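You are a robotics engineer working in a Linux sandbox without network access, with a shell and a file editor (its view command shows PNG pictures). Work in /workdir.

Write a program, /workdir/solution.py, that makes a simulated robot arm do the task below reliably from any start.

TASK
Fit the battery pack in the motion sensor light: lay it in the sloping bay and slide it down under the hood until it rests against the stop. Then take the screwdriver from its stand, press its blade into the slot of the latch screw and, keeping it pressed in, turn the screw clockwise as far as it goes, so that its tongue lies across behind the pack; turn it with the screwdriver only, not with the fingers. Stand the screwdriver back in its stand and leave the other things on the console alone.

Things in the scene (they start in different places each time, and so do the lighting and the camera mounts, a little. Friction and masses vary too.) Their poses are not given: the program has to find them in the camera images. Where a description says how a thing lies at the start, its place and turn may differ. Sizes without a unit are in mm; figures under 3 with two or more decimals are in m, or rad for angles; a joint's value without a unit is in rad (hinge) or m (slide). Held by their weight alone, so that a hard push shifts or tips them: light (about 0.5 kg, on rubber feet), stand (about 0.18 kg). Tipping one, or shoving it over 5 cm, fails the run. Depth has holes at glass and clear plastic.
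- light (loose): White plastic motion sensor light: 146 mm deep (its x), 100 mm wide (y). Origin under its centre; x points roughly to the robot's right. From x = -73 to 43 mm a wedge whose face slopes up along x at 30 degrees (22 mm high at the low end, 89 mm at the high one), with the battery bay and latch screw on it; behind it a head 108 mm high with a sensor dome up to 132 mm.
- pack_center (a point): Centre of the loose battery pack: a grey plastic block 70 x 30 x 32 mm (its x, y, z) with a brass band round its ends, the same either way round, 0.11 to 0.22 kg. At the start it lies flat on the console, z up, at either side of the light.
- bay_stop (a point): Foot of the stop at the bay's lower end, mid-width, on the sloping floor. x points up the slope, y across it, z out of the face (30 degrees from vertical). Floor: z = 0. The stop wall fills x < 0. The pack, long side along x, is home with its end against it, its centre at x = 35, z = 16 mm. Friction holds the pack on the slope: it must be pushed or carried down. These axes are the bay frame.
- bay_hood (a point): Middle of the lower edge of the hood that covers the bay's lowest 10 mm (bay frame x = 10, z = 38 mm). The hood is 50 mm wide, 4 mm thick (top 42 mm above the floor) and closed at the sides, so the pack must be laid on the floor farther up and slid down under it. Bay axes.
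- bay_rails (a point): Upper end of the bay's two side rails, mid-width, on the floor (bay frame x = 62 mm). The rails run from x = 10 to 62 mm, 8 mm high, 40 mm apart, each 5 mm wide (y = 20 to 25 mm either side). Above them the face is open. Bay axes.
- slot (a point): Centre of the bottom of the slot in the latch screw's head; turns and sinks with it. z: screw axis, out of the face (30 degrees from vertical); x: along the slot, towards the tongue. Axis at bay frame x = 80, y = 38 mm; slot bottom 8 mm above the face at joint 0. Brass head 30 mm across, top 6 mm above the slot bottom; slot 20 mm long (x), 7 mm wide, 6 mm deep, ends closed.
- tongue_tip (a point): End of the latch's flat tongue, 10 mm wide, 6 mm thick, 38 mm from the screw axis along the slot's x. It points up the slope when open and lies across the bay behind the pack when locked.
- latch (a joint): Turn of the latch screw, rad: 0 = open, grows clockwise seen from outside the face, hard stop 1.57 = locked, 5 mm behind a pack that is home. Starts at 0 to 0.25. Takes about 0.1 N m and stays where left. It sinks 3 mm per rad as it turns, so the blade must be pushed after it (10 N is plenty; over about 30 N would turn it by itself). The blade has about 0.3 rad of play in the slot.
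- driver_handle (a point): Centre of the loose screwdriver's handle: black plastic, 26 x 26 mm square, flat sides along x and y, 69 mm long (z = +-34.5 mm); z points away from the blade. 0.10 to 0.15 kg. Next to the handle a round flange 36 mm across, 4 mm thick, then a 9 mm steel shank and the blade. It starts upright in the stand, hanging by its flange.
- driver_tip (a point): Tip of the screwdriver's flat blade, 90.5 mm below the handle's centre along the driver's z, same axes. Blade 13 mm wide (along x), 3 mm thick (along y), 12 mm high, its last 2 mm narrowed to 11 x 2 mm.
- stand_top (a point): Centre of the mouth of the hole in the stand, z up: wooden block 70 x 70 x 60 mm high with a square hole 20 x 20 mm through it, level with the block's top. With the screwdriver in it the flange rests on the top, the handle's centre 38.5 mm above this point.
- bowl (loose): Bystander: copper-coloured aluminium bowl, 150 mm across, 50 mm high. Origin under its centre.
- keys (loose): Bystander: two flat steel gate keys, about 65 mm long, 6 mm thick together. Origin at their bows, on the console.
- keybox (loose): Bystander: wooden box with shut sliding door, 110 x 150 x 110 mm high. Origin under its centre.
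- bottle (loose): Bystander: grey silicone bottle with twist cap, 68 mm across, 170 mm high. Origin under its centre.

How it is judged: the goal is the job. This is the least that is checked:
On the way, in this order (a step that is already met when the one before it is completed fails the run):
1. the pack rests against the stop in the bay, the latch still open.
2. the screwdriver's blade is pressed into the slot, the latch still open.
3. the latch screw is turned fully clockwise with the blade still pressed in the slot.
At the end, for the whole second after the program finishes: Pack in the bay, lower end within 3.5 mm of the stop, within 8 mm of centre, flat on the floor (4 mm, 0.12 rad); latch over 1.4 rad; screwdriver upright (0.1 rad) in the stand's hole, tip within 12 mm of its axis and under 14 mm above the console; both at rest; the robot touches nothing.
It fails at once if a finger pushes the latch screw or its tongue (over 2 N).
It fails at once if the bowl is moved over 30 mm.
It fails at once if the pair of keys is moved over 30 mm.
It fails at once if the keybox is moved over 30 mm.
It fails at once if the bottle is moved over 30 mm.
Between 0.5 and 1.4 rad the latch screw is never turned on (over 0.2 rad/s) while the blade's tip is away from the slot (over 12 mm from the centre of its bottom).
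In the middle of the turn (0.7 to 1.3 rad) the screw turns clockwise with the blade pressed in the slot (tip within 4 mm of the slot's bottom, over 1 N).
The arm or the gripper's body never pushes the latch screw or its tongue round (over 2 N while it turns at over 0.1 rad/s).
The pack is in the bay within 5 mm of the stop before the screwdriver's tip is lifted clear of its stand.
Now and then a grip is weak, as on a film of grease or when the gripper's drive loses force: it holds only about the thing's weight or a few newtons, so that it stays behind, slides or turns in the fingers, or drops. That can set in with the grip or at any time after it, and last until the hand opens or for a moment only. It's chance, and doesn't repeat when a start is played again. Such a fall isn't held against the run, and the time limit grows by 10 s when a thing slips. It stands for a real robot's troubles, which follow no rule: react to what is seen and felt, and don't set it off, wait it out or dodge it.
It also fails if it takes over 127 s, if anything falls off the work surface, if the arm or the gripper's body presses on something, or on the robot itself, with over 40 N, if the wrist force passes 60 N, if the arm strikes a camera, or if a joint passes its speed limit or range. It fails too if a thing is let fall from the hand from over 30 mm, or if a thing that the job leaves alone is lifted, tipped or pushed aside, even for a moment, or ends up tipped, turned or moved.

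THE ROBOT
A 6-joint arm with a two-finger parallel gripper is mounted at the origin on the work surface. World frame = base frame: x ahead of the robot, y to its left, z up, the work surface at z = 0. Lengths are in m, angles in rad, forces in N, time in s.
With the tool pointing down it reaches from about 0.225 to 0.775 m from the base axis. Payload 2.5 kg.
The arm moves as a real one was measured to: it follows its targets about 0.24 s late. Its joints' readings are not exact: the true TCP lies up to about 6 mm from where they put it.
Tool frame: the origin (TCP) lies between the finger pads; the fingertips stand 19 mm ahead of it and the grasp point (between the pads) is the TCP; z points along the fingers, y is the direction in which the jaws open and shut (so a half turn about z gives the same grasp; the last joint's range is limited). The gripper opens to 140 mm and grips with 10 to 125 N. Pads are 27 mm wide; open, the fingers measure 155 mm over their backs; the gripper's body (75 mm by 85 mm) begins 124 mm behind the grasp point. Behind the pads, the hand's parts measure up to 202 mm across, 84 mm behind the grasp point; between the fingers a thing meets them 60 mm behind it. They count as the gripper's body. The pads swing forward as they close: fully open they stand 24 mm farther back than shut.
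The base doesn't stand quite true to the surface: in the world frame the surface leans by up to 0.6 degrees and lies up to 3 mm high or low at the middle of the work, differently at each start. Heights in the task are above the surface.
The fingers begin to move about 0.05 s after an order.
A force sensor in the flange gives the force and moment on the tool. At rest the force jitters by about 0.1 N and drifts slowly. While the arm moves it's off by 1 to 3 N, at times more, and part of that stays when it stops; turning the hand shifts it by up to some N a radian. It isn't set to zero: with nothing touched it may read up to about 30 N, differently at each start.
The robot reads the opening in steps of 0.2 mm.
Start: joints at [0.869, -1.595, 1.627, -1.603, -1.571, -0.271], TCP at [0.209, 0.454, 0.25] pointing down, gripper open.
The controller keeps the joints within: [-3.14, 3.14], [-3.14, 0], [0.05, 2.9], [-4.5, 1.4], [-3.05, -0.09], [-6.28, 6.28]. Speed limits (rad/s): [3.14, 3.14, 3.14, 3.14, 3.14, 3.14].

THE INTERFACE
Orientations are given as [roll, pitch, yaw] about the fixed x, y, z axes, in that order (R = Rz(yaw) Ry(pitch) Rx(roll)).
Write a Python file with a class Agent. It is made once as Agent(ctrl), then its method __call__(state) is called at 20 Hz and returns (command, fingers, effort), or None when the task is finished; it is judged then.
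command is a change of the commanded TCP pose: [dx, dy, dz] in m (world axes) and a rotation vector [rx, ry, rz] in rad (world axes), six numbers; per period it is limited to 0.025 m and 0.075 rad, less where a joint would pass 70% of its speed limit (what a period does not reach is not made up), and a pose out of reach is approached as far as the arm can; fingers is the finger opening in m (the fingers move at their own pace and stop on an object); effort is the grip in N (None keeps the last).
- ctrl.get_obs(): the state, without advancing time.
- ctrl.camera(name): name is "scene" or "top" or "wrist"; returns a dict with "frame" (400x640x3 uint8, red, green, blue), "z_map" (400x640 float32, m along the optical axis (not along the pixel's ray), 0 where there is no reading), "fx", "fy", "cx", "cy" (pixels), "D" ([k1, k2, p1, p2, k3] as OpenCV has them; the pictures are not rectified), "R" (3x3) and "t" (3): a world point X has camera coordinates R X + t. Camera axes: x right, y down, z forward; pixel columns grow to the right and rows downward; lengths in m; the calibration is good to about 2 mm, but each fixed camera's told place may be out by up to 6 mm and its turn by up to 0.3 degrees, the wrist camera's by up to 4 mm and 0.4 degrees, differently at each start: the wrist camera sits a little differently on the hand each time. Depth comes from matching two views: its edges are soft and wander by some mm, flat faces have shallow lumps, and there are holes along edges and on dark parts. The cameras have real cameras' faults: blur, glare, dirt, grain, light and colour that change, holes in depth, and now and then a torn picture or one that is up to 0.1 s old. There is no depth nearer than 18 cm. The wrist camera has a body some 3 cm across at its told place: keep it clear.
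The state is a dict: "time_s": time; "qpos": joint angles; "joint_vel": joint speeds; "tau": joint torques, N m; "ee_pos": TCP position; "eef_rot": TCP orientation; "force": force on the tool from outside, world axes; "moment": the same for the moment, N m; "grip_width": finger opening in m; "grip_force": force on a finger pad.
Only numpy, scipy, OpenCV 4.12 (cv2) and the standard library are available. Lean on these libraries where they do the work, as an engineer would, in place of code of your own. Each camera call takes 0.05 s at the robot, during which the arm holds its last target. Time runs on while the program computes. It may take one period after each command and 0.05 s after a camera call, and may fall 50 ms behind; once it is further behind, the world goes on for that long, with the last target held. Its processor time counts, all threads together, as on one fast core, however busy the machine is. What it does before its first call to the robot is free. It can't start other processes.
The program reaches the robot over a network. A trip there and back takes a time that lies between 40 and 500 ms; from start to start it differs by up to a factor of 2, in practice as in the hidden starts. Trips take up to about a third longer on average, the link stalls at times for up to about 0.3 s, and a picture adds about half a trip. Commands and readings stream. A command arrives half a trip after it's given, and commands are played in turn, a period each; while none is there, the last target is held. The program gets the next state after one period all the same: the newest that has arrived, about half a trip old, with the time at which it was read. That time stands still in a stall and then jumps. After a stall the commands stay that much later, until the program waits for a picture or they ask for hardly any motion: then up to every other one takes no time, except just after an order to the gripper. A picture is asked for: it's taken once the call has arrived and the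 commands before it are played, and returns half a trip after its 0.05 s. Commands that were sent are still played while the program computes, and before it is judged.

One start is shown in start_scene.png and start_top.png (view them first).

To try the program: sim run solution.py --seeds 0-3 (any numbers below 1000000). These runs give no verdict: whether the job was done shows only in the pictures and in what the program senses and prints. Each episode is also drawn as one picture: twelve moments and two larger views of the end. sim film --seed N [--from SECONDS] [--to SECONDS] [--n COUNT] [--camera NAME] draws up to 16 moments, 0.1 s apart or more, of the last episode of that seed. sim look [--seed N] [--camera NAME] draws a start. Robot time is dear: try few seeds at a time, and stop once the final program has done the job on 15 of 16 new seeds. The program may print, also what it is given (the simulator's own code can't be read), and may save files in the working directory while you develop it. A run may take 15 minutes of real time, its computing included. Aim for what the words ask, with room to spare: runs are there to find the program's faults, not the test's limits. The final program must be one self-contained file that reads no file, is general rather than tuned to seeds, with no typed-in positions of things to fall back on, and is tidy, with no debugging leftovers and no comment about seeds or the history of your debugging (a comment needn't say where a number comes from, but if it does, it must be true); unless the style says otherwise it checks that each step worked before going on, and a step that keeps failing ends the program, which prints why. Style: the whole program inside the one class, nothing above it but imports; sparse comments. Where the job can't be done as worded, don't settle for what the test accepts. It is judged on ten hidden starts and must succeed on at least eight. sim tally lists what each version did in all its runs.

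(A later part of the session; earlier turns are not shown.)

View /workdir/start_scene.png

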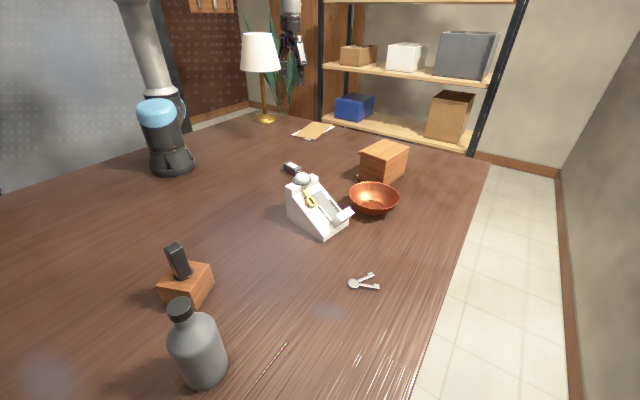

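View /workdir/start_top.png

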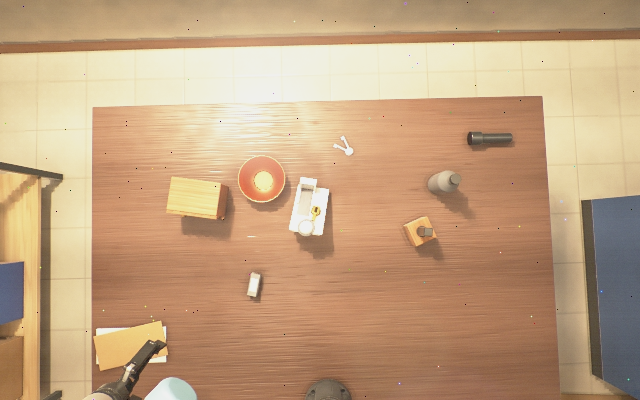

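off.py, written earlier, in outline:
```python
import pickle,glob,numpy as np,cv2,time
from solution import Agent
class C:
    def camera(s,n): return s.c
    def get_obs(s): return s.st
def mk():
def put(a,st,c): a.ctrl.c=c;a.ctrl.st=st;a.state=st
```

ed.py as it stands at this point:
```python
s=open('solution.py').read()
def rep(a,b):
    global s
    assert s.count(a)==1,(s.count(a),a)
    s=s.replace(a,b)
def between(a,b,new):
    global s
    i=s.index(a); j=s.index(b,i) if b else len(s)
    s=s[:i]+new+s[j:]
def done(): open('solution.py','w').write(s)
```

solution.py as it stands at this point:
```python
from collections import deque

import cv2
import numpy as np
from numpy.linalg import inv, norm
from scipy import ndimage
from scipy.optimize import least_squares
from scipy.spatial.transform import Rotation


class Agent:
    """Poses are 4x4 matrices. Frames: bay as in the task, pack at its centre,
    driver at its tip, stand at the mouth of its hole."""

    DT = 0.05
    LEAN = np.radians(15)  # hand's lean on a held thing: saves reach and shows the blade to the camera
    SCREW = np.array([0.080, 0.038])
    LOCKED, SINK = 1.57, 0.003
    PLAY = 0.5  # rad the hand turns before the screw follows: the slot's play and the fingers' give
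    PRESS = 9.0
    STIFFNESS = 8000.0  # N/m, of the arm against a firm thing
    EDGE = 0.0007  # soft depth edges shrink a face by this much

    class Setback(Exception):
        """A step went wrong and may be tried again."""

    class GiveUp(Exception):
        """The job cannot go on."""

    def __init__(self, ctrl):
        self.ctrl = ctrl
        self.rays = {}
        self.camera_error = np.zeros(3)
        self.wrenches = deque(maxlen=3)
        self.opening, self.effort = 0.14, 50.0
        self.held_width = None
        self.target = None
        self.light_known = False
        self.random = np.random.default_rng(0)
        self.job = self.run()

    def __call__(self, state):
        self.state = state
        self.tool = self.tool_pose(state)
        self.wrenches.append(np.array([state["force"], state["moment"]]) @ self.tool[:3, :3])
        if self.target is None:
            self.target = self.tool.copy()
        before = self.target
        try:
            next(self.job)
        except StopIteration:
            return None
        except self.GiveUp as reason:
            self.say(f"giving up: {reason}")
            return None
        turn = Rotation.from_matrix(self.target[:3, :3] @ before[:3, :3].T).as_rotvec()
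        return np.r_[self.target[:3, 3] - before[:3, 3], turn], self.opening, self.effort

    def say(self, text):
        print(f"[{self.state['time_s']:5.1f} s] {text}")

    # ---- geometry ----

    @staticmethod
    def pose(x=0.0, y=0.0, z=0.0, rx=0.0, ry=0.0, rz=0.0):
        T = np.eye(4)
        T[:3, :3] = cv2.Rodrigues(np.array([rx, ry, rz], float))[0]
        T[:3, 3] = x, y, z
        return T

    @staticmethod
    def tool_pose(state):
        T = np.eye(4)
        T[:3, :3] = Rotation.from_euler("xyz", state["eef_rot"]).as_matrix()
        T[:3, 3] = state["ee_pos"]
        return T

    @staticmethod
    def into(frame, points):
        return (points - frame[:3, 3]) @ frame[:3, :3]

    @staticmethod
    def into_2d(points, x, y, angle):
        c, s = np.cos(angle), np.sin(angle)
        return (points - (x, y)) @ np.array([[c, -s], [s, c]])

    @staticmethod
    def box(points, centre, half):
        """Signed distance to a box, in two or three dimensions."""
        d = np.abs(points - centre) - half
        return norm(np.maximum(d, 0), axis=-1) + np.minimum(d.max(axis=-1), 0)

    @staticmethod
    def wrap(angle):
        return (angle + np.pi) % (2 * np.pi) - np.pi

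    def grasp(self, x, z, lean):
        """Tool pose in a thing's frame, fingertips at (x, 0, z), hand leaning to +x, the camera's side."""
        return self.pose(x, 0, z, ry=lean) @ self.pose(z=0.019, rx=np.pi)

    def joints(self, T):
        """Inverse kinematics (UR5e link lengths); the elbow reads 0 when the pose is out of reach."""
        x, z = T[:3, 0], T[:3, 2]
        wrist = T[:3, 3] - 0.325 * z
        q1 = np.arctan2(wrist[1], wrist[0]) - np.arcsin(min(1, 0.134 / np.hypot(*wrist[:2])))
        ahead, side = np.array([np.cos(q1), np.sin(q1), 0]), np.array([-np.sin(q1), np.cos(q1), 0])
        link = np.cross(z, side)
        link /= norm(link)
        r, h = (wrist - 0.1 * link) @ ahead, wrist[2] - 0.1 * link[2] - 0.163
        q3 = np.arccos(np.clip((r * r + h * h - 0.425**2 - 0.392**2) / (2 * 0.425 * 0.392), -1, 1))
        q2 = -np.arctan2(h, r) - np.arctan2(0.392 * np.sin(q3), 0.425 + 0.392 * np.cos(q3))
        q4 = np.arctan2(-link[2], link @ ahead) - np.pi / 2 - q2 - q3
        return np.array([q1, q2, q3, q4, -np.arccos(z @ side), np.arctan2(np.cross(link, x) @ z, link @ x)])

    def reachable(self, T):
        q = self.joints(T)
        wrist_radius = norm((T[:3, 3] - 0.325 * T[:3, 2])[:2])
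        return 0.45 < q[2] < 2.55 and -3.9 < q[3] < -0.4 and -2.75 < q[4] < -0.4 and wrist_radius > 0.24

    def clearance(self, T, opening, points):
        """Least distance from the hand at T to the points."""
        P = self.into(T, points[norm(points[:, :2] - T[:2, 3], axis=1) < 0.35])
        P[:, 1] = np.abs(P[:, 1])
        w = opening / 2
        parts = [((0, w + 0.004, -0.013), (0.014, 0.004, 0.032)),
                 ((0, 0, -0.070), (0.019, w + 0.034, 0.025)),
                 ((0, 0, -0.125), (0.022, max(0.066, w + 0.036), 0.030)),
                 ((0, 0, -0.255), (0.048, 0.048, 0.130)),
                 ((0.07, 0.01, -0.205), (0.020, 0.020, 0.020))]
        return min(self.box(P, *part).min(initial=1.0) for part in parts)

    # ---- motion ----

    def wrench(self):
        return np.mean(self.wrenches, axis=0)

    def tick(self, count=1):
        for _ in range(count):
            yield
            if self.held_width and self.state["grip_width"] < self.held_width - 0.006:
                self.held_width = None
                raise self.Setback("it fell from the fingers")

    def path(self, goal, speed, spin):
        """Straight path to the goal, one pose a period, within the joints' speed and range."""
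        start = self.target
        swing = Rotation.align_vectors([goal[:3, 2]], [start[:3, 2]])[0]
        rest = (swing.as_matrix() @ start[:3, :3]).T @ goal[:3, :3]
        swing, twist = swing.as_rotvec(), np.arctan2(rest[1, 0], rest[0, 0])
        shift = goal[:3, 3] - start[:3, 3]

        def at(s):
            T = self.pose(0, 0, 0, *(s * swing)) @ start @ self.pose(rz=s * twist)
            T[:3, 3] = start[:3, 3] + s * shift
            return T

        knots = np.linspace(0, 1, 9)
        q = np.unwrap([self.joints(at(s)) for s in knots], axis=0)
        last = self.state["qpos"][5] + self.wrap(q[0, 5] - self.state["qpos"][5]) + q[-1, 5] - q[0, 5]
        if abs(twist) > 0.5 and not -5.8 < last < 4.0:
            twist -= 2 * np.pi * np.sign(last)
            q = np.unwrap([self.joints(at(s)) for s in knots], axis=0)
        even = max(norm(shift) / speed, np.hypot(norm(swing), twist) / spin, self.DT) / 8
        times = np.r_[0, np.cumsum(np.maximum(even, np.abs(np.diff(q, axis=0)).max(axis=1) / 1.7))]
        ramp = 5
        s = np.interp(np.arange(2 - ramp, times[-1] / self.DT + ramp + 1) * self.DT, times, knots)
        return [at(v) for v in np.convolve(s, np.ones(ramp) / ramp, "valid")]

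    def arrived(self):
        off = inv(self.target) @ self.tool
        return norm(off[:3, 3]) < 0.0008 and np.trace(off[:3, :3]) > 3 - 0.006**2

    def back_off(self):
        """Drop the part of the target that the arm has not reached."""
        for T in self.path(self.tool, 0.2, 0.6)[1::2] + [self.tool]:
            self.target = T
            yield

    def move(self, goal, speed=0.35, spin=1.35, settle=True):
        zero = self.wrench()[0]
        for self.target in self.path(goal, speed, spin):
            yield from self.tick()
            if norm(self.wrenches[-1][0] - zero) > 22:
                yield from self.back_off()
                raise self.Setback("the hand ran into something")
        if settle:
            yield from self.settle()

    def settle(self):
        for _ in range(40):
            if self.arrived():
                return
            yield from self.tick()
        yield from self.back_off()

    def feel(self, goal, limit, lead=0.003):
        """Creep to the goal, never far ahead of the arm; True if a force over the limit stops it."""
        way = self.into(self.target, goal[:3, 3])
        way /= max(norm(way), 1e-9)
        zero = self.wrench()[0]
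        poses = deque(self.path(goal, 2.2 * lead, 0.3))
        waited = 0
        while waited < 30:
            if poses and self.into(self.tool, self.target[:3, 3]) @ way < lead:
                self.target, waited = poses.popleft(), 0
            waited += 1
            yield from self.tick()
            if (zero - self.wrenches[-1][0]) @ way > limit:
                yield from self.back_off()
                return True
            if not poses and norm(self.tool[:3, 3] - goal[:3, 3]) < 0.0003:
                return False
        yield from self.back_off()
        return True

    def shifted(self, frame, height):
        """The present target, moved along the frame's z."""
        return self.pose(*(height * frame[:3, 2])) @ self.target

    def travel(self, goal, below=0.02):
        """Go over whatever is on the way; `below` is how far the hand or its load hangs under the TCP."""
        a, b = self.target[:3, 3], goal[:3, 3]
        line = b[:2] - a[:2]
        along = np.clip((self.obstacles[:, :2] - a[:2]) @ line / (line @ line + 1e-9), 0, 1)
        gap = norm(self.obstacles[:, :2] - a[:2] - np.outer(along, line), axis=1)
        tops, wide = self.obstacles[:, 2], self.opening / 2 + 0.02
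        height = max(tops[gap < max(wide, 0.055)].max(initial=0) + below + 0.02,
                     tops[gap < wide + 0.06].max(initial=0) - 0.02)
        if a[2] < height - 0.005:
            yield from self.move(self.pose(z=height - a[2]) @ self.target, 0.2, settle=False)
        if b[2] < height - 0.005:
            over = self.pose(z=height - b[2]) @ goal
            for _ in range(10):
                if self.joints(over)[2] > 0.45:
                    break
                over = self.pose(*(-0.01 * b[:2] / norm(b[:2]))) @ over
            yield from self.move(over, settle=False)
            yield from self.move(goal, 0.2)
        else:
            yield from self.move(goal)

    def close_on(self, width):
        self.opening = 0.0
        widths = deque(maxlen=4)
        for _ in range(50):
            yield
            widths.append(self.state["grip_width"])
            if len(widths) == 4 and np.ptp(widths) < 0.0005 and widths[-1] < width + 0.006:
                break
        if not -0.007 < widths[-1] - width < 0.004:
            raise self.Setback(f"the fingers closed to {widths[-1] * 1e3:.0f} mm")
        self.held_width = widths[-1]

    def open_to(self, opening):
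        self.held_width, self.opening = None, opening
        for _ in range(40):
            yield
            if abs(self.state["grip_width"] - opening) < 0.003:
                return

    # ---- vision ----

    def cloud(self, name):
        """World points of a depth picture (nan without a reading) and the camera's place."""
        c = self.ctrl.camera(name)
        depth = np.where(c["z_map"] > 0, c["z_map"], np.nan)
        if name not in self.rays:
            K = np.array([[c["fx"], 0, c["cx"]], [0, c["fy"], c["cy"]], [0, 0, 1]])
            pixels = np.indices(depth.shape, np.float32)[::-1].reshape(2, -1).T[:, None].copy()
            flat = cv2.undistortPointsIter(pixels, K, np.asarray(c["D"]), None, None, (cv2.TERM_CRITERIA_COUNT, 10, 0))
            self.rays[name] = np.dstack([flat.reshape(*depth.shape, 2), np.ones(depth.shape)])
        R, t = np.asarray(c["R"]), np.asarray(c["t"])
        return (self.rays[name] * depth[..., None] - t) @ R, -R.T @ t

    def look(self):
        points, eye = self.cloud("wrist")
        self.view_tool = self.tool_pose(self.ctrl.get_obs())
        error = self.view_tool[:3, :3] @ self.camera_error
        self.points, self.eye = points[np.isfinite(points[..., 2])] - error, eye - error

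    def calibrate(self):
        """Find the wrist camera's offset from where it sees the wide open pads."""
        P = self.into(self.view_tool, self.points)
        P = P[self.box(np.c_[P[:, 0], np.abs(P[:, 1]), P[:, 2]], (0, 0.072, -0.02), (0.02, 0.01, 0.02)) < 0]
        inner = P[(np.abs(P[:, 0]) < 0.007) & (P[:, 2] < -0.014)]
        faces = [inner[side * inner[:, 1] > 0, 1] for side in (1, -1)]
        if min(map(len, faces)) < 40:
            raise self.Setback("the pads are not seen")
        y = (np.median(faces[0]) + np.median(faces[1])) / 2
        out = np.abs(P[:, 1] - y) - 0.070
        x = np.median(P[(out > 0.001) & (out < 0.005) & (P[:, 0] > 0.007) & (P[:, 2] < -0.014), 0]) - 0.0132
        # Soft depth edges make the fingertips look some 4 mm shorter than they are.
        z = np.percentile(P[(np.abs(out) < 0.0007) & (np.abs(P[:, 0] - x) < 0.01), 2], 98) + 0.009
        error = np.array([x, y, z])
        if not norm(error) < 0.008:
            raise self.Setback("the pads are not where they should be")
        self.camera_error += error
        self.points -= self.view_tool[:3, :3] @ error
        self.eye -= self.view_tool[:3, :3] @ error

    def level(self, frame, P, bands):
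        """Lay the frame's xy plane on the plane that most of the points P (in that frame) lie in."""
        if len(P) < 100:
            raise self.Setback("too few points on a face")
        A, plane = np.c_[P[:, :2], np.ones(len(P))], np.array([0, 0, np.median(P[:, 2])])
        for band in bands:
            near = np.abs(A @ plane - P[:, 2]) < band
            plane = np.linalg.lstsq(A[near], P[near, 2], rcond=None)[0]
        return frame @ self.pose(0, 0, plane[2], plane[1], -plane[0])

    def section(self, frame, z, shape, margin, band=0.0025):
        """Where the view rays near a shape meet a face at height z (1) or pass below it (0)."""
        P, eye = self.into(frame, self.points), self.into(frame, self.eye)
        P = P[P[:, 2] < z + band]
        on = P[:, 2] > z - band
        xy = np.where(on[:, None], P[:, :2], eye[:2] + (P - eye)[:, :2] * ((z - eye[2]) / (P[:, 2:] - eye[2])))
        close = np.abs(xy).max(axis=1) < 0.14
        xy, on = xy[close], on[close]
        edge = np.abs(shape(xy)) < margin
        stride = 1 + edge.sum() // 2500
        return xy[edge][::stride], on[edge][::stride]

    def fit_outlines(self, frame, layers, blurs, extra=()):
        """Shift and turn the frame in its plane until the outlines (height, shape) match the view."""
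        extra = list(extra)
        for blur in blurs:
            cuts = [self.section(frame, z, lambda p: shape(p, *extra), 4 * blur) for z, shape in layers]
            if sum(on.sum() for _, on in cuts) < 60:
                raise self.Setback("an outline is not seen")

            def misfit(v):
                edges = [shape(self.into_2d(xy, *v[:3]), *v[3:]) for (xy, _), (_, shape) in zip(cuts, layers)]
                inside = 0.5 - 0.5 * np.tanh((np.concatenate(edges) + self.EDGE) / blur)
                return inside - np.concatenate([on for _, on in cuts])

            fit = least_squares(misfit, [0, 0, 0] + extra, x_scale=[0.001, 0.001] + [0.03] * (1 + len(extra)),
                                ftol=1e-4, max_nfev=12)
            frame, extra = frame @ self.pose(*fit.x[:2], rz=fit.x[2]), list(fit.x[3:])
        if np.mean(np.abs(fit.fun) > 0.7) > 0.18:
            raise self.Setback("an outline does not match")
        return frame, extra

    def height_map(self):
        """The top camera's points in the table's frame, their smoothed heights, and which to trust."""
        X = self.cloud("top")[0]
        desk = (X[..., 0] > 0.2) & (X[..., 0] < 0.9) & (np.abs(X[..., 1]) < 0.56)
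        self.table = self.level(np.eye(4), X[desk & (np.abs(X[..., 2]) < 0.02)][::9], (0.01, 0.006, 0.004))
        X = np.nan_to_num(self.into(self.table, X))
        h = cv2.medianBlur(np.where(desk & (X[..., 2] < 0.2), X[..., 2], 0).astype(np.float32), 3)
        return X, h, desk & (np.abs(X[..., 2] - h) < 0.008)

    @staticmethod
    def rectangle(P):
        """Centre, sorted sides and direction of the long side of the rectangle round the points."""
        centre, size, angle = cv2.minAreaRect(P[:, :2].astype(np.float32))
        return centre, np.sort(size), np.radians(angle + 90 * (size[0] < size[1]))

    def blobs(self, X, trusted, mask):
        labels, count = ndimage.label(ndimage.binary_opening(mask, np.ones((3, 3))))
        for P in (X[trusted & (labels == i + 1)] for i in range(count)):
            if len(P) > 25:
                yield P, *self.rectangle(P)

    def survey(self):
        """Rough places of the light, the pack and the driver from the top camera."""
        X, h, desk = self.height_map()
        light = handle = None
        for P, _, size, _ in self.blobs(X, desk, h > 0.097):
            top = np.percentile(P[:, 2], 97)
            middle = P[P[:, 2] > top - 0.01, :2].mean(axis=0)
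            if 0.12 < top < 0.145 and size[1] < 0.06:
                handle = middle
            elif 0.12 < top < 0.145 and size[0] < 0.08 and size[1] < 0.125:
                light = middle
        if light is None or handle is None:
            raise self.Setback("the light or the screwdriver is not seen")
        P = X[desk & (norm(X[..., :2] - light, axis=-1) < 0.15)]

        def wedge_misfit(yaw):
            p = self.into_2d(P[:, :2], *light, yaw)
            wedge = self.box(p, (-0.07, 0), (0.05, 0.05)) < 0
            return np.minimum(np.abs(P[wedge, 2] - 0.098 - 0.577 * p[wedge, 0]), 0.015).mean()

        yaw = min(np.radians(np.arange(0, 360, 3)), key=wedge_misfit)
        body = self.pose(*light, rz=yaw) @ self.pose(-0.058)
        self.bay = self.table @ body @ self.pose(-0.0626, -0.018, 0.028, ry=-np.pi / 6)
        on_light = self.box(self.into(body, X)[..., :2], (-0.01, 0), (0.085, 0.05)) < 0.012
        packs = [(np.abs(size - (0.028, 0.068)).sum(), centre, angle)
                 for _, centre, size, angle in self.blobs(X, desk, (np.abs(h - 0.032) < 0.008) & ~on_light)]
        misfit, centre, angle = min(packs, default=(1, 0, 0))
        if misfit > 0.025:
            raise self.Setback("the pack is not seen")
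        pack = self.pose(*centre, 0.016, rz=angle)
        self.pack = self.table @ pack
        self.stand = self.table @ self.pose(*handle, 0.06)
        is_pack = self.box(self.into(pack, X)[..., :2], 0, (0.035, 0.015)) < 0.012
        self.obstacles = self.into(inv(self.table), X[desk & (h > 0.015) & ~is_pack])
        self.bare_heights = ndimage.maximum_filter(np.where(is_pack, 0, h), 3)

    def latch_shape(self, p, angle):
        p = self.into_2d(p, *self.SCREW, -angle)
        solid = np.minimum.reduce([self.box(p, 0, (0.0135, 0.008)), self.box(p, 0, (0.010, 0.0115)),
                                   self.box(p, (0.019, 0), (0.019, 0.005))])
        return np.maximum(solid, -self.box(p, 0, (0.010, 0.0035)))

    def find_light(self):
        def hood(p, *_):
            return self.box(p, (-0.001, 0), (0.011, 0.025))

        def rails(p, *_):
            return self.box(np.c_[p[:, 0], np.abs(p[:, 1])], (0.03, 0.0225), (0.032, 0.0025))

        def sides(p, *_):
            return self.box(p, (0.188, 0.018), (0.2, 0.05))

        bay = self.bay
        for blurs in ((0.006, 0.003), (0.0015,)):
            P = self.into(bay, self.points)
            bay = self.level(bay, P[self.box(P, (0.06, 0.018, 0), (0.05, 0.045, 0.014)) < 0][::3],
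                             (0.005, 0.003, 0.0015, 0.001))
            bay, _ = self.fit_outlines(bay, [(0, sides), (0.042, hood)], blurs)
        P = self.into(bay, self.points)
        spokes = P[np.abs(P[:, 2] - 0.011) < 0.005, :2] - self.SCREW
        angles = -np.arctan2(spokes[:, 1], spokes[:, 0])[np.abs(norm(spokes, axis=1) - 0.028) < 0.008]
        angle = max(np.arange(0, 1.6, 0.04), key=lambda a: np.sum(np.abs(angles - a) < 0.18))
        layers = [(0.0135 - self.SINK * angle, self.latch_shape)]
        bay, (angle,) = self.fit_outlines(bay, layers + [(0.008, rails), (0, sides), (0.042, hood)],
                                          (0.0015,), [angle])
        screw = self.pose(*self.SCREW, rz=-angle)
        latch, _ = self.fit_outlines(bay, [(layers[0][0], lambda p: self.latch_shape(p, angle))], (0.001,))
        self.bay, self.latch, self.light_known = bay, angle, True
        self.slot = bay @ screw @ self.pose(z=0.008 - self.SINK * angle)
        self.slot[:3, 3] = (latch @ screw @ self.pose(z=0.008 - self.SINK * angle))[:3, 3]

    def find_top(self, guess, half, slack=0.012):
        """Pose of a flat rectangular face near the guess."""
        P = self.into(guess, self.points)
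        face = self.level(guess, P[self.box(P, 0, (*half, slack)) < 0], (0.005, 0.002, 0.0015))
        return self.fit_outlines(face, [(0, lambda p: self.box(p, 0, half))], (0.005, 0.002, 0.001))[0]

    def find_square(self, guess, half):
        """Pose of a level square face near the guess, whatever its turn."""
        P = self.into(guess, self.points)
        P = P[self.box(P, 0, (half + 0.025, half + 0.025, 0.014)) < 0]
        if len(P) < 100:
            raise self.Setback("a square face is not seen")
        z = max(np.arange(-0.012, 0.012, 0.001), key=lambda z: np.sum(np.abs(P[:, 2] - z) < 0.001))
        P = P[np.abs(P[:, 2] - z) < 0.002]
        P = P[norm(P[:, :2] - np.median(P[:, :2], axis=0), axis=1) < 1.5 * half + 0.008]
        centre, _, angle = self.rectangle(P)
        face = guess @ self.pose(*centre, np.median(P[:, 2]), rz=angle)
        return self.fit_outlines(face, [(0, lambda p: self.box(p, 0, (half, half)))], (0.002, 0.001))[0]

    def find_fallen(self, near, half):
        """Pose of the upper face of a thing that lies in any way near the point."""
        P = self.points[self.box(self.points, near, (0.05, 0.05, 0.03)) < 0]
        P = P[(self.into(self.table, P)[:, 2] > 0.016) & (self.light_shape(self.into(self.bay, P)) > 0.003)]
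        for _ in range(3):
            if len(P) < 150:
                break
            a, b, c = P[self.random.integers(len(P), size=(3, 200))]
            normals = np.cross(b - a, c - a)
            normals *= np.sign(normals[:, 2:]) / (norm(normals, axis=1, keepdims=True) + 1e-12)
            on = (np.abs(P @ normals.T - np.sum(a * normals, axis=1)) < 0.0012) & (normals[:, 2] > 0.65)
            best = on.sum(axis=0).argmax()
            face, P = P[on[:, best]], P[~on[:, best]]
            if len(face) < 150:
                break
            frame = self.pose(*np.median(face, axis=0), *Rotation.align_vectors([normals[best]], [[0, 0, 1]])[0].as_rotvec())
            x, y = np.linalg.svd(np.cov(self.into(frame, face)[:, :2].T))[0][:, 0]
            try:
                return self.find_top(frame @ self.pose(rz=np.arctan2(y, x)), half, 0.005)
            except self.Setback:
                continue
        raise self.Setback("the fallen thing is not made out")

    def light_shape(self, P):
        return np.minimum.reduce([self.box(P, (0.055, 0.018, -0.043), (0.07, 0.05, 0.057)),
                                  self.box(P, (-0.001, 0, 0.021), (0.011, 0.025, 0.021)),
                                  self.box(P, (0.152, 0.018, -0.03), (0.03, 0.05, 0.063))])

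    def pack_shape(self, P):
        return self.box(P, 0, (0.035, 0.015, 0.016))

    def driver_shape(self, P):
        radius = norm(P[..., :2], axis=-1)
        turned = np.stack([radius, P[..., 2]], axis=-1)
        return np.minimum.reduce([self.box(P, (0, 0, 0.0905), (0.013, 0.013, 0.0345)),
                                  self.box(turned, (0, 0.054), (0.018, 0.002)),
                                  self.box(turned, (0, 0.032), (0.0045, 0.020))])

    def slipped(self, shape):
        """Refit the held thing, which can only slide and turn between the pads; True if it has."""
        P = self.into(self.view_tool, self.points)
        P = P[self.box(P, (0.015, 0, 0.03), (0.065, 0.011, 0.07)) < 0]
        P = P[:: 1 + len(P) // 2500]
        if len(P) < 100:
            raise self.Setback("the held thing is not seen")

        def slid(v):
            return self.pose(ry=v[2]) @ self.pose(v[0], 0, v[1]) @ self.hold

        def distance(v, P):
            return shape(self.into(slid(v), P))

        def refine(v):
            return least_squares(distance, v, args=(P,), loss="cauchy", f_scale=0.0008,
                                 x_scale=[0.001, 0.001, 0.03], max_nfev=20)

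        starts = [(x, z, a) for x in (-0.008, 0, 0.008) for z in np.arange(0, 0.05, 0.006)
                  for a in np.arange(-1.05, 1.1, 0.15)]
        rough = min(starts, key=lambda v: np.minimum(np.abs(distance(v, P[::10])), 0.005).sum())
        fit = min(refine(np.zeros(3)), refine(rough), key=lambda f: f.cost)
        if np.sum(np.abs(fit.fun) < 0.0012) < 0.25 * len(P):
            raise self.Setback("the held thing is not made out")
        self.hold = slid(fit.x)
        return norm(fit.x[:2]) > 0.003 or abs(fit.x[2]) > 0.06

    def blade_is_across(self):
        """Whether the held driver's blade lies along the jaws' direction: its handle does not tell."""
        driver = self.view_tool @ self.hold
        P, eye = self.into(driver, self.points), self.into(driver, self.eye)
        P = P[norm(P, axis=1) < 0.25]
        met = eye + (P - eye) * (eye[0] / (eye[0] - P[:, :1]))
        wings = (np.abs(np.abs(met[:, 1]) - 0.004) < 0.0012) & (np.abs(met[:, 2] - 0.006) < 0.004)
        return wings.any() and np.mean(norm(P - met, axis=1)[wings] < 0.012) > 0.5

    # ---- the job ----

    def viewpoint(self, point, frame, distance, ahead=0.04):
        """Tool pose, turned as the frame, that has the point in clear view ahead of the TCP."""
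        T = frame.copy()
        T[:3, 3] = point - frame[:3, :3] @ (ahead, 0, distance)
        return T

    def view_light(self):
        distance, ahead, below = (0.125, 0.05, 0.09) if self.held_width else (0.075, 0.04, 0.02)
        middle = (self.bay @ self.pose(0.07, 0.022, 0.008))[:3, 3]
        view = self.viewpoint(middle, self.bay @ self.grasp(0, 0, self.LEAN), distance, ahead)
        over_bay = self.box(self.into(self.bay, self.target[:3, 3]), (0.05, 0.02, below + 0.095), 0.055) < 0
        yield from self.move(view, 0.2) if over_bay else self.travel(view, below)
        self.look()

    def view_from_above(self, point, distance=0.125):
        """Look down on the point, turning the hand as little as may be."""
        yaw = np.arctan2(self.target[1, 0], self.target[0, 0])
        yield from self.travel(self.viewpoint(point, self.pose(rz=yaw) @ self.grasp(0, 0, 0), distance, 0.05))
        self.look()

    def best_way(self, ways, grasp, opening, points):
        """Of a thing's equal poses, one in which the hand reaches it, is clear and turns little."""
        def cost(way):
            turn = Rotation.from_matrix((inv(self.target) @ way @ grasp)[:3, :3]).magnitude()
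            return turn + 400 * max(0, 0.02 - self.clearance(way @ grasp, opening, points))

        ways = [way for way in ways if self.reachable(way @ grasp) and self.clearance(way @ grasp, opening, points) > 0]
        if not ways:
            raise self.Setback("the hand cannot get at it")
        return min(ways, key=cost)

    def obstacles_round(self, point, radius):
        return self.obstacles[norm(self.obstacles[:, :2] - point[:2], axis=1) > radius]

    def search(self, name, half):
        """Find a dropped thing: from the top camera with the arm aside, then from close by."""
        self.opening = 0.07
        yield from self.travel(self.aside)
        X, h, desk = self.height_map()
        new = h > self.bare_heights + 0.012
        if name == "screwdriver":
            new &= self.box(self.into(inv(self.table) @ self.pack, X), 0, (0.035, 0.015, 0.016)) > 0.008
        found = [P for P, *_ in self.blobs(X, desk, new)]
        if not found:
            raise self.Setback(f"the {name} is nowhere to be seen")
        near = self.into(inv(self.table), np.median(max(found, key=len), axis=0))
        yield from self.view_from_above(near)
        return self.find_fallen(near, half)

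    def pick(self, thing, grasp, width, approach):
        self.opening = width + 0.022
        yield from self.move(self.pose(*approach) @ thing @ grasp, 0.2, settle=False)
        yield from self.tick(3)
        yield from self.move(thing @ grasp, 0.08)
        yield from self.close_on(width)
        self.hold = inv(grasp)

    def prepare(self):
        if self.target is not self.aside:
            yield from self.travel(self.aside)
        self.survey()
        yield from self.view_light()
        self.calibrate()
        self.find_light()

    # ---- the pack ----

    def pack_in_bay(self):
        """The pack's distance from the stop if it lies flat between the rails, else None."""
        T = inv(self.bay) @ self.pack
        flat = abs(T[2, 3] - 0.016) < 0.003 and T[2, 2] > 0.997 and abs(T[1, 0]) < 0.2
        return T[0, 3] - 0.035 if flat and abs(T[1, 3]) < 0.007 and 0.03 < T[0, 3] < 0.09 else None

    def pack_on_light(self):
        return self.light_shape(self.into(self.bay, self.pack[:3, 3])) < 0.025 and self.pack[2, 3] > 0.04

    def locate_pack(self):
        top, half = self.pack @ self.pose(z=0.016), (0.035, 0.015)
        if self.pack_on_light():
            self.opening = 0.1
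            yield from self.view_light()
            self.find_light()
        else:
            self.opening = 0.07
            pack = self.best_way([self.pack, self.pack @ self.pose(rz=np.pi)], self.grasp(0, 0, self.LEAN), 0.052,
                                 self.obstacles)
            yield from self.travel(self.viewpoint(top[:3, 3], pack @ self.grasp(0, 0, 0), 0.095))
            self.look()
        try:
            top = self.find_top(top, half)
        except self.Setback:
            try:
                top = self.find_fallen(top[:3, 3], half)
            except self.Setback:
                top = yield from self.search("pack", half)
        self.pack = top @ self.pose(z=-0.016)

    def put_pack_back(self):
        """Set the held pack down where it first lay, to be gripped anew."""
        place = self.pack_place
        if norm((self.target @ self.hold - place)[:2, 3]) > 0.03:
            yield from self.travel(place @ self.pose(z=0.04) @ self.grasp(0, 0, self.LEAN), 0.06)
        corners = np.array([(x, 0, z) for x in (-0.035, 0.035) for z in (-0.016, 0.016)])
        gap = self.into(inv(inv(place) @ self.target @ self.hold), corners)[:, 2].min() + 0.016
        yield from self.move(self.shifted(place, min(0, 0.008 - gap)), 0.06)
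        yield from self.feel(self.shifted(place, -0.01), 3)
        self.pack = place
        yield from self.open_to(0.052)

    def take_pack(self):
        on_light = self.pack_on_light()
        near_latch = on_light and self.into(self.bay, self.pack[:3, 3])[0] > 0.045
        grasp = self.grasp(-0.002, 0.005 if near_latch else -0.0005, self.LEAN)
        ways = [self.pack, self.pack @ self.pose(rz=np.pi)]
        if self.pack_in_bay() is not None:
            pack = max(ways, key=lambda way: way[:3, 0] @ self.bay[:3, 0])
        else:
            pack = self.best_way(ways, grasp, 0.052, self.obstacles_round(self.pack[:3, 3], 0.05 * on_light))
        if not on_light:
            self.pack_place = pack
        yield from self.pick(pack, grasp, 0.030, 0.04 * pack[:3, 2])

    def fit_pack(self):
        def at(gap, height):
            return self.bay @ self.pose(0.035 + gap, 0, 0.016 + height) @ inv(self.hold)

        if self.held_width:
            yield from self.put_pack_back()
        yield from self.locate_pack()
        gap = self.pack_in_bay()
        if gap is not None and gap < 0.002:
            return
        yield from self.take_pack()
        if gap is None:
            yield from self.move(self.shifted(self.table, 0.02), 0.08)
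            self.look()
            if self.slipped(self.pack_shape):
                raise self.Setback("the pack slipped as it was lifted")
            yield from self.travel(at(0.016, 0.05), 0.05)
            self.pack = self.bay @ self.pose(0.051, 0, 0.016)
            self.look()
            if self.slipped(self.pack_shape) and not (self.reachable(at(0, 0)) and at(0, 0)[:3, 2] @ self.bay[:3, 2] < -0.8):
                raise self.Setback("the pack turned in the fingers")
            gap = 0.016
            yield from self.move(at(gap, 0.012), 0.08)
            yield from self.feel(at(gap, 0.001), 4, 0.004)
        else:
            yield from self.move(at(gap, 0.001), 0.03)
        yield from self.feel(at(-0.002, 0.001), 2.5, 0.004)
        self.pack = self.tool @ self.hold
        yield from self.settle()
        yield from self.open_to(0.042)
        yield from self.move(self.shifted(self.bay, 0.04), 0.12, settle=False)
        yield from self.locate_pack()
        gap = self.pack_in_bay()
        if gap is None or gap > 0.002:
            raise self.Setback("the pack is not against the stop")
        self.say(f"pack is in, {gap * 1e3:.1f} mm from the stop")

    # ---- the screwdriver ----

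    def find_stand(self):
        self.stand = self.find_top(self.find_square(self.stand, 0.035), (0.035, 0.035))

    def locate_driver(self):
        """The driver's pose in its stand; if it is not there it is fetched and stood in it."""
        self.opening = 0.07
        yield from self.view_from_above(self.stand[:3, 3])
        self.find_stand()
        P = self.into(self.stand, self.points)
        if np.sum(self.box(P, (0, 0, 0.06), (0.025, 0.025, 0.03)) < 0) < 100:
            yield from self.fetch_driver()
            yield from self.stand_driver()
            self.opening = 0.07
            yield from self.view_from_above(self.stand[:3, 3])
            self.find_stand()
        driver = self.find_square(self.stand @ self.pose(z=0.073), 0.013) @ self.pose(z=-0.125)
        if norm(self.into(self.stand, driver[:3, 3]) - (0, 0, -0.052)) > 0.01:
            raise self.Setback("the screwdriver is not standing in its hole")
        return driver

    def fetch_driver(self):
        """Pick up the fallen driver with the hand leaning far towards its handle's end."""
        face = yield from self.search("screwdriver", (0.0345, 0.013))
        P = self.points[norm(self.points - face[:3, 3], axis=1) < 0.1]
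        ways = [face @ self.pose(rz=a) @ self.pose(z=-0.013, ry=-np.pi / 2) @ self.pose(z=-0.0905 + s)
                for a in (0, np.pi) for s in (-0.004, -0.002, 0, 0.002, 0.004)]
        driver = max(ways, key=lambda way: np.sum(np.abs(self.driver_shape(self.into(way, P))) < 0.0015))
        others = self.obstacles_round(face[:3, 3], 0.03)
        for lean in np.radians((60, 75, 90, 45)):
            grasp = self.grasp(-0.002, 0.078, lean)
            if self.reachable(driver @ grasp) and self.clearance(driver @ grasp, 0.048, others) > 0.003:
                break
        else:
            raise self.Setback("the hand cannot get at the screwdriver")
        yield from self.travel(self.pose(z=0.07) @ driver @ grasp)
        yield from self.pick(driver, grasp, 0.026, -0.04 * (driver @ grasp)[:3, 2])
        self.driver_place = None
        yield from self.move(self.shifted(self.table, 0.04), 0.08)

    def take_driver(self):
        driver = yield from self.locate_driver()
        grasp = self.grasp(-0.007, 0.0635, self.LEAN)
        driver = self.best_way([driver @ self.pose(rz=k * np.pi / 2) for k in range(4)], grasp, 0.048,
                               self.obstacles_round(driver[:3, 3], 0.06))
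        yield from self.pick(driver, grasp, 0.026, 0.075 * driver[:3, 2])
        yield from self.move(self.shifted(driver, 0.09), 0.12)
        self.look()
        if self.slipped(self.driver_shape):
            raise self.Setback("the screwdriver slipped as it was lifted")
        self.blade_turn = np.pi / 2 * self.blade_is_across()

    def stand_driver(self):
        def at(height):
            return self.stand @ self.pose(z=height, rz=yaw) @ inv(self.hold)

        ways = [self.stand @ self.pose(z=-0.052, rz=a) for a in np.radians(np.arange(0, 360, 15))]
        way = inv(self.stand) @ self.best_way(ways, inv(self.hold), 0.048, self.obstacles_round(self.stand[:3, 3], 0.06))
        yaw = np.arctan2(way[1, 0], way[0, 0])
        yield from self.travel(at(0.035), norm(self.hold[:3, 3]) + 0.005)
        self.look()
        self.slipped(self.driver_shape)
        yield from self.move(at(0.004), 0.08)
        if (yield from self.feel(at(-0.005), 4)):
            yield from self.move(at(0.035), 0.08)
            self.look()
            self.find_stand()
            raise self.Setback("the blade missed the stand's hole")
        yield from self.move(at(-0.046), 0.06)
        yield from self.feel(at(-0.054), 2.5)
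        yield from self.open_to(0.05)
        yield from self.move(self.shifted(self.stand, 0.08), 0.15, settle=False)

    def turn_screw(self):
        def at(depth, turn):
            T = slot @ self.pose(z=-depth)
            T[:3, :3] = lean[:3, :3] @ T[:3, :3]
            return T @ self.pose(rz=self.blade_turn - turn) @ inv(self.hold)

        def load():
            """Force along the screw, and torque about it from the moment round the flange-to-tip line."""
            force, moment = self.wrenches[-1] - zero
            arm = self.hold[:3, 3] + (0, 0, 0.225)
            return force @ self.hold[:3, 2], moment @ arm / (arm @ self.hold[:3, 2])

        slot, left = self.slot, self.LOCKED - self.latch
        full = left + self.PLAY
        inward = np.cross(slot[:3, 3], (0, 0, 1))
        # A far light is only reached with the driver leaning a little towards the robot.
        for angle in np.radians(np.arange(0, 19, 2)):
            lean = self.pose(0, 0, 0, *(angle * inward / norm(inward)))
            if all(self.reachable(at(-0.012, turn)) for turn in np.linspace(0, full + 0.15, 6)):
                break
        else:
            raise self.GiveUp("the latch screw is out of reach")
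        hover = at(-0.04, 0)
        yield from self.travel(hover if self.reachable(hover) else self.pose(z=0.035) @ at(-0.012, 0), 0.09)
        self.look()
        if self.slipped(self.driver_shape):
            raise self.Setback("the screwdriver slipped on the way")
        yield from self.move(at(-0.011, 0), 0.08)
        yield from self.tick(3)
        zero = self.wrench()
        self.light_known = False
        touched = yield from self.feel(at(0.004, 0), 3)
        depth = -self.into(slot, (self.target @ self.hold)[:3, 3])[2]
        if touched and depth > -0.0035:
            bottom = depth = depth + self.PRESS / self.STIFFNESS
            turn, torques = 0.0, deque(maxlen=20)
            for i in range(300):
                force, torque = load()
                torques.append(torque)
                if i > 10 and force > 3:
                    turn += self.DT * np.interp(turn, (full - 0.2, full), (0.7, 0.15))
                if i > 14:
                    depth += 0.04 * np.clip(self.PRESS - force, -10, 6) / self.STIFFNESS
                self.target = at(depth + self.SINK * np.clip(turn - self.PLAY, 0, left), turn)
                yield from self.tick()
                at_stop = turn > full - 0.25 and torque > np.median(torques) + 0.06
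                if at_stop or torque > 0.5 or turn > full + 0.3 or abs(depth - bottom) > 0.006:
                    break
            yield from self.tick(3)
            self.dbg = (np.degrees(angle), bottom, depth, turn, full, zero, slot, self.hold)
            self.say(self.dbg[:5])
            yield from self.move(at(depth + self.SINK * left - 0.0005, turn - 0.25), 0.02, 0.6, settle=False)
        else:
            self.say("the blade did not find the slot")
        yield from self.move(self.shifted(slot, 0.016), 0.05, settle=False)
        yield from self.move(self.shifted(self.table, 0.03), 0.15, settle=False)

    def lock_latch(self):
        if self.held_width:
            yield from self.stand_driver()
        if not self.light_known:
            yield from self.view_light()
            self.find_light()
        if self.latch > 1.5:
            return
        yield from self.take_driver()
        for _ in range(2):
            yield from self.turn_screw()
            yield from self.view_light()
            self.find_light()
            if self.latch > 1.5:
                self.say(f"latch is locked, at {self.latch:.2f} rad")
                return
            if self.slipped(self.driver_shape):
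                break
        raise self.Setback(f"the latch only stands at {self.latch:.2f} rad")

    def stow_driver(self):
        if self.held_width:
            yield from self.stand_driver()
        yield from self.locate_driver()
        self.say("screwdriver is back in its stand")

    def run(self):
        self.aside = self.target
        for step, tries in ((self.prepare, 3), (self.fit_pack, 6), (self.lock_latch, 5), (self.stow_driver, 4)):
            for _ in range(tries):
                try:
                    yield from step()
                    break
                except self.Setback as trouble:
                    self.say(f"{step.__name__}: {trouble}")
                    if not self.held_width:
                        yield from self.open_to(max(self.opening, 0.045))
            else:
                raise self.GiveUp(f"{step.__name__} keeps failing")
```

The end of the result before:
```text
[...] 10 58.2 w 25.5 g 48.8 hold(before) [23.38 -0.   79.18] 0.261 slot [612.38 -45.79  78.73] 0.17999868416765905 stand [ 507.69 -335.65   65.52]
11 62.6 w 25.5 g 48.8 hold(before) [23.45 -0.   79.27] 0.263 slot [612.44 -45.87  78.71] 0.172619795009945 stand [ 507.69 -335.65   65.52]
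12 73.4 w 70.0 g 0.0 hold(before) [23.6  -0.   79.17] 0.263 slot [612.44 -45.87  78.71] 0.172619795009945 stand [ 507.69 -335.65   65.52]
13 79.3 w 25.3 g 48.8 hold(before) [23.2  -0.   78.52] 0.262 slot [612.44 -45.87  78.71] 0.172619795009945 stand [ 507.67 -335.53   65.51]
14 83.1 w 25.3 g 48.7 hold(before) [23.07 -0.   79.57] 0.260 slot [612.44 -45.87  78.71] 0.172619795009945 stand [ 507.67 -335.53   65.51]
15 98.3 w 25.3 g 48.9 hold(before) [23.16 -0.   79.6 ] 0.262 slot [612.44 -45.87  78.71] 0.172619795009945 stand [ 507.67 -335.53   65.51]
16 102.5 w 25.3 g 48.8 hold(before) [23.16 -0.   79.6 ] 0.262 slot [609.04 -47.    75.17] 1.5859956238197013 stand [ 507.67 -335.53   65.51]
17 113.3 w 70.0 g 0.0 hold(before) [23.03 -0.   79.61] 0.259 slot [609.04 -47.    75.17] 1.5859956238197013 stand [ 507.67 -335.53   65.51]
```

```bash
cd /workdir; cat > v7.py <<'E'
from off import *
import sys
tiles=[]
for f in sorted(glob.glob('data/r_*.pkl')):
    pics,log,notes=pickle.load(open(f,'rb'));w=[p for p in pics if p[0]=='wrist']
    for i in range(1,len(w)-1):
        _,st,c=w[i]
        if not(.022<st['grip_width']<.0263 and w[i-1][1]['grip_width']>.06): continue
        n=notes[i+1];a=mk();put(a,st,c);a.camera_error=n['camera_error'];a.look();a.hold=n['hold']
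        D=a.view_tool@a.hold
        gz,gy=np.mgrid[-12:40:.25,-15:15:.25]/1e3
        G=a.into(np.linalg.inv(D),np.dstack([gz*0,gy,gz]))+a.view_tool[:3,:3]@a.camera_error
        uv=proj(c,G);zz=(G@c['R'].T+c['t'])[...,2]
        z=cv2.remap(c['z_map'],uv,None,cv2.INTER_NEAREST)
        d=cv2.applyColorMap(np.clip((z-zz+.03)/.09*255,0,255).astype('u1'),cv2.COLORMAP_TURBO);d[z==0]=0
        im=cv2.remap(c['frame'][...,::-1].copy(),uv,None,cv2.INTER_CUBIC)
        cv2.rectangle(d,(34,48),(86,96),(255,255,255))
        t=np.hstack([im,d]);cv2.putText(t,'%s %d %d'%(f[7:-4],i,a.blade_is_across()),(2,200),0,.5,(0,255,0));tiles.append(t)
while len(tiles)%4:tiles.append(tiles[0]*0)
cv2.imwrite('a.png',cv2.resize(np.vstack([np.hstack(tiles[i:i+4]) for i in range(0,len(tiles),4)]),None,fx=1.6,fy=1.6))
E
python3 v7.py
```

View /workdir/a.png

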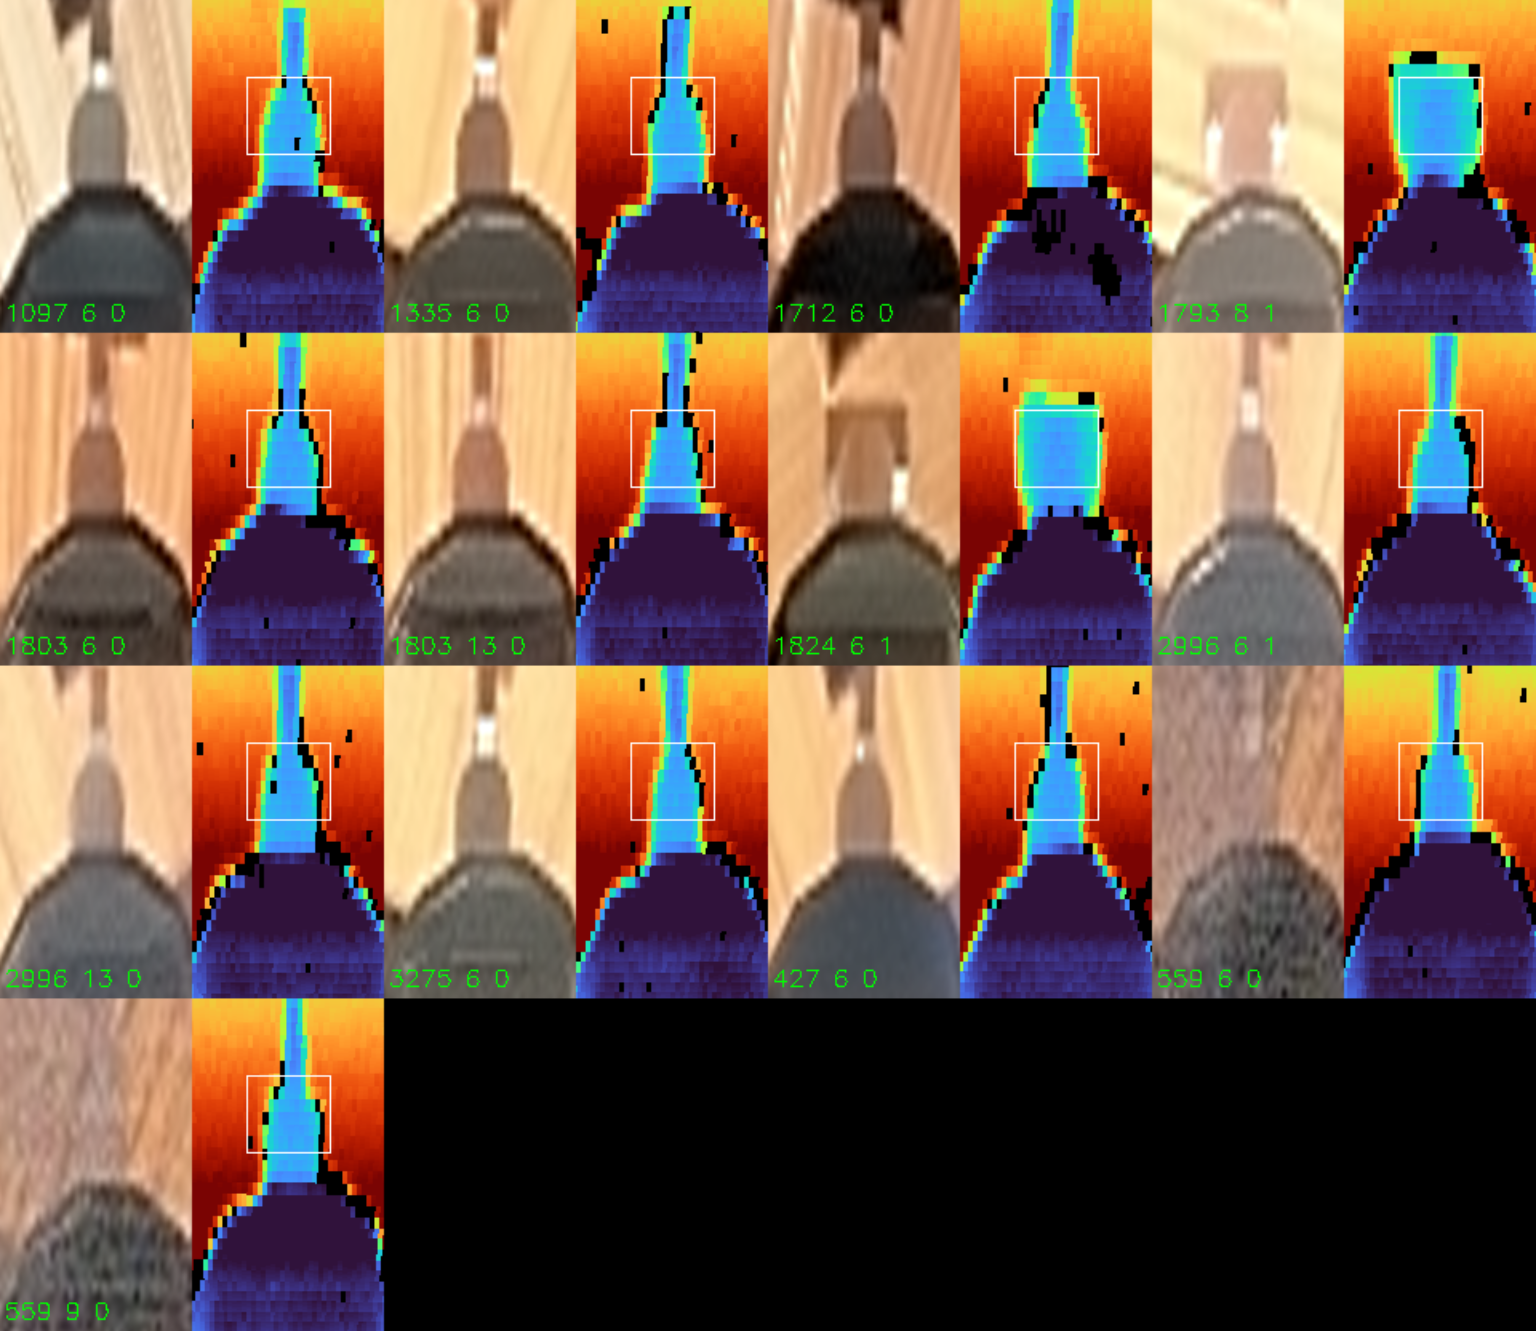

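```bash
cd /workdir; python3 - <<'E'
from ed import *
between("        wings = (np.abs(","\n    # ---- the job","""        solid = norm(P - met, axis=1) < 0.013
        y, z = np.abs(met[:, 1]), met[:, 2]
        # Seen aslant, a blade across is wide at the tip, and one along the hand sticks out past it.
        wide, long = (np.abs(y - 0.0045) < 0.001) & (np.abs(z) < 0.002), (y < 0.001) & (np.abs(z + 0.009) < 0.003)
        return solid[wide].sum() / max(wide.sum(), 1) > solid[long].sum() / max(long.sum(), 1)
""")
between("    def turn_screw(self):","    def lock_latch",'''    def screwing_pose(self, depth, turn):
        """Tool pose with the blade this far under the slot's bottom and turned this far clockwise."""
        T = self.slot @ self.pose(z=-depth)
        T[:3, :3] = self.driver_lean[:3, :3] @ T[:3, :3]
        return T @ self.pose(rz=self.blade_turn - turn) @ inv(self.hold)

    def approach_slot(self):
        """Hold the blade just over the screw, leaning the driver to the robot if the light is far off."""
        inward = np.cross(self.slot[:3, 3], (0, 0, 1))
        turns = np.linspace(0, self.LOCKED - self.latch + self.PLAY + 0.25, 6)
        for angle in np.radians(np.arange(0, 19, 2)):
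            self.driver_lean = self.pose(0, 0, 0, *(angle * inward / norm(inward)))
            if all(self.reachable(self.screwing_pose(-0.006, turn)) for turn in turns):
                break
        else:
            raise self.GiveUp("the latch screw is out of reach")
        yield from self.travel(self.pose(z=0.03) @ self.screwing_pose(-0.016, 0), 0.09)
        self.look()
        if self.slipped(self.driver_shape):
            raise self.Setback("the screwdriver slipped on the way")
        yield from self.move(self.screwing_pose(-0.010, 0), 0.08)
        yield from self.tick(3)

    def press_and_turn(self):
        """Press the blade home and turn it, following the screw down, until the stop is felt."""
        zero = self.wrench()
        touched = yield from self.feel(self.screwing_pose(0.006, 0), 3)
        depth = -self.into(self.slot, (self.target @ self.hold)[:3, 3])[2]
        if not touched or depth < -0.003:
            self.say("the blade did not find the bottom of the slot")
            return
        depth = first = depth + self.PRESS / self.STIFFNESS
        left = self.LOCKED - self.latch
        full = left + self.PLAY
        axis, arm = self.hold[:3, 2], self.hold[:3, 3] + (0, 0, 0.225)
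        turn, turns, running = 0.0, deque([0.0] * 9, maxlen=9), []
        for i in range(240):
            force, moment = self.wrenches[-1] - zero
            force, torque = force @ axis, moment @ arm / (arm @ axis)
            if i > 10 and force > 3:
                turn += self.DT * np.interp(turn, (full - 0.1, full + 0.1), (0.7, 0.2))
            if i > 14:
                depth = max(first - 0.0004, depth + 0.04 * min(self.PRESS - force, 6) / self.STIFFNESS)
            self.target = self.screwing_pose(depth + self.SINK * np.clip(turn - self.PLAY, 0, left), turn)
            yield from self.tick()
            # The sensor drifts as the hand turns, so the stop shows as a rise over the torque's trend.
            turns.append(turn)
            rise = torque - np.polyval(np.polyfit(*np.transpose(running), 1), turns[0]) if len(running) > 12 else 0
            if self.PLAY + 0.15 < turns[0] < full - 0.1:
                running.append((turns[0], torque))
            if rise > (0.08 if turns[0] > full - 0.1 else 0.25) or turn > full + 0.28 or depth > first + 0.006:
                break
        yield from self.tick(4)
        self.say((first,depth,turn,full,rise))
        yield from self.move(self.screwing_pose(depth + self.SINK * np.clip(turn - self.PLAY, 0, left) - 0.0005,
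                                                turn - 0.3), 0.02, 0.8, settle=False)

    def turn_screw(self):
        yield from self.approach_slot()
        self.light_known = False
        yield from self.press_and_turn()
        yield from self.move(self.shifted(self.slot, 0.016), 0.06, settle=False)
        yield from self.move(self.shifted(self.table, 0.04), 0.15, settle=False)

''')
rep("""            if self.slipped(self.driver_shape):
                break
""","""            if self.slipped(self.driver_shape):
                break
            self.blade_turn = np.pi / 2 * self.blade_is_across()
""")
rep("if self.latch > 1.5:\n            return","if self.latch > self.LOCKED - 0.05:\n            return")
rep("if self.latch > 1.5:\n","if self.latch > self.LOCKED - 0.05:\n")
done()
E
cat > chk.py <<'E'
from off import *
for f in sorted(glob.glob('data/r_*.pkl')):
    pics,log,notes=pickle.load(open(f,'rb'));w=[p for p in pics if p[0]=='wrist'];out=[];holes=[]
    for i in range(1,len(w)):
        _,st,c=w[i];n=notes[min(i+1,len(w)-1)];a=mk();put(a,st,c);a.camera_error=n['camera_error'];a.look()
        if .022<st['grip_width']<.0263 and n['hold'][2,3]>.05:
            a.hold=n['hold'];a.slipped(a.driver_shape);out.append((i,int(a.blade_is_across())))
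        if abs(st['grip_width']-.07)<.002 and np.linalg.norm((a.view_tool-n['stand'])[:2,3])<.08:
            g=np.mgrid[-9:10,-9:10].reshape(2,-1).T/1e3;uv=proj(c,a.into(np.linalg.inv(n['stand']),np.c_[g,g[:,0]*0+.073])).astype(int)
            holes.append((round(np.mean(c['z_map'][uv[:,1],uv[:,0]]==0),2),int(c['frame'][uv[:,1],uv[:,0]].mean())))
    print(f,out,holes)
E
python3 chk.py | sed 's/np.float64//g'
```

```text
data/r_1097.pkl [(6, 0), (7, 0), (8, 0), (9, 0)] [((0.0), 131), ((0.0), 134)]
data/r_1335.pkl [(6, 0), (7, 0), (8, 0), (9, 0)] [((0.0), 120), ((0.0), 120)]
data/r_1712.pkl [(6, 0), (7, 0), (8, 0), (9, 0)] [((0.01), 79), ((0.0), 76)]
data/r_1793.pkl [(8, 1), (9, 1), (10, 1), (11, 1)] [((0.01), 150), ((0.0), 149)]
data/r_1803.pkl [(6, 0), (7, 0), (8, 0), (9, 0), (10, 0), (11, 0), (13, 0), (14, 0), (15, 0), (16, 0)] [((0.04), 134), ((0.01), 141), ((0.0), 139)]
data/r_1824.pkl [(6, 1), (7, 1), (8, 1), (9, 1)] [((0.0), 99), ((0.01), 95)]
data/r_2996.pkl [(6, 0), (7, 0), (8, 0), (9, 0), (10, 0), (11, 0), (13, 0), (14, 0), (15, 0), (16, 0)] [((0.0), 144), ((0.0), 136), ((0.01), 136)]
data/r_3275.pkl [(6, 0), (7, 0), (8, 0), (9, 0)] [((0.0), 132), ((0.01), 126)]
data/r_427.pkl [(6, 0), (7, 0), (8, 0), (9, 0)] [((0.01), 109), ((0.01), 107)]
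data/r_559.pkl [(6, 0), (7, 0), (9, 0), (10, 0), (11, 0), (12, 0)] [((0.0), 113), ((0.0), 121), ((0.0), 110)]
```

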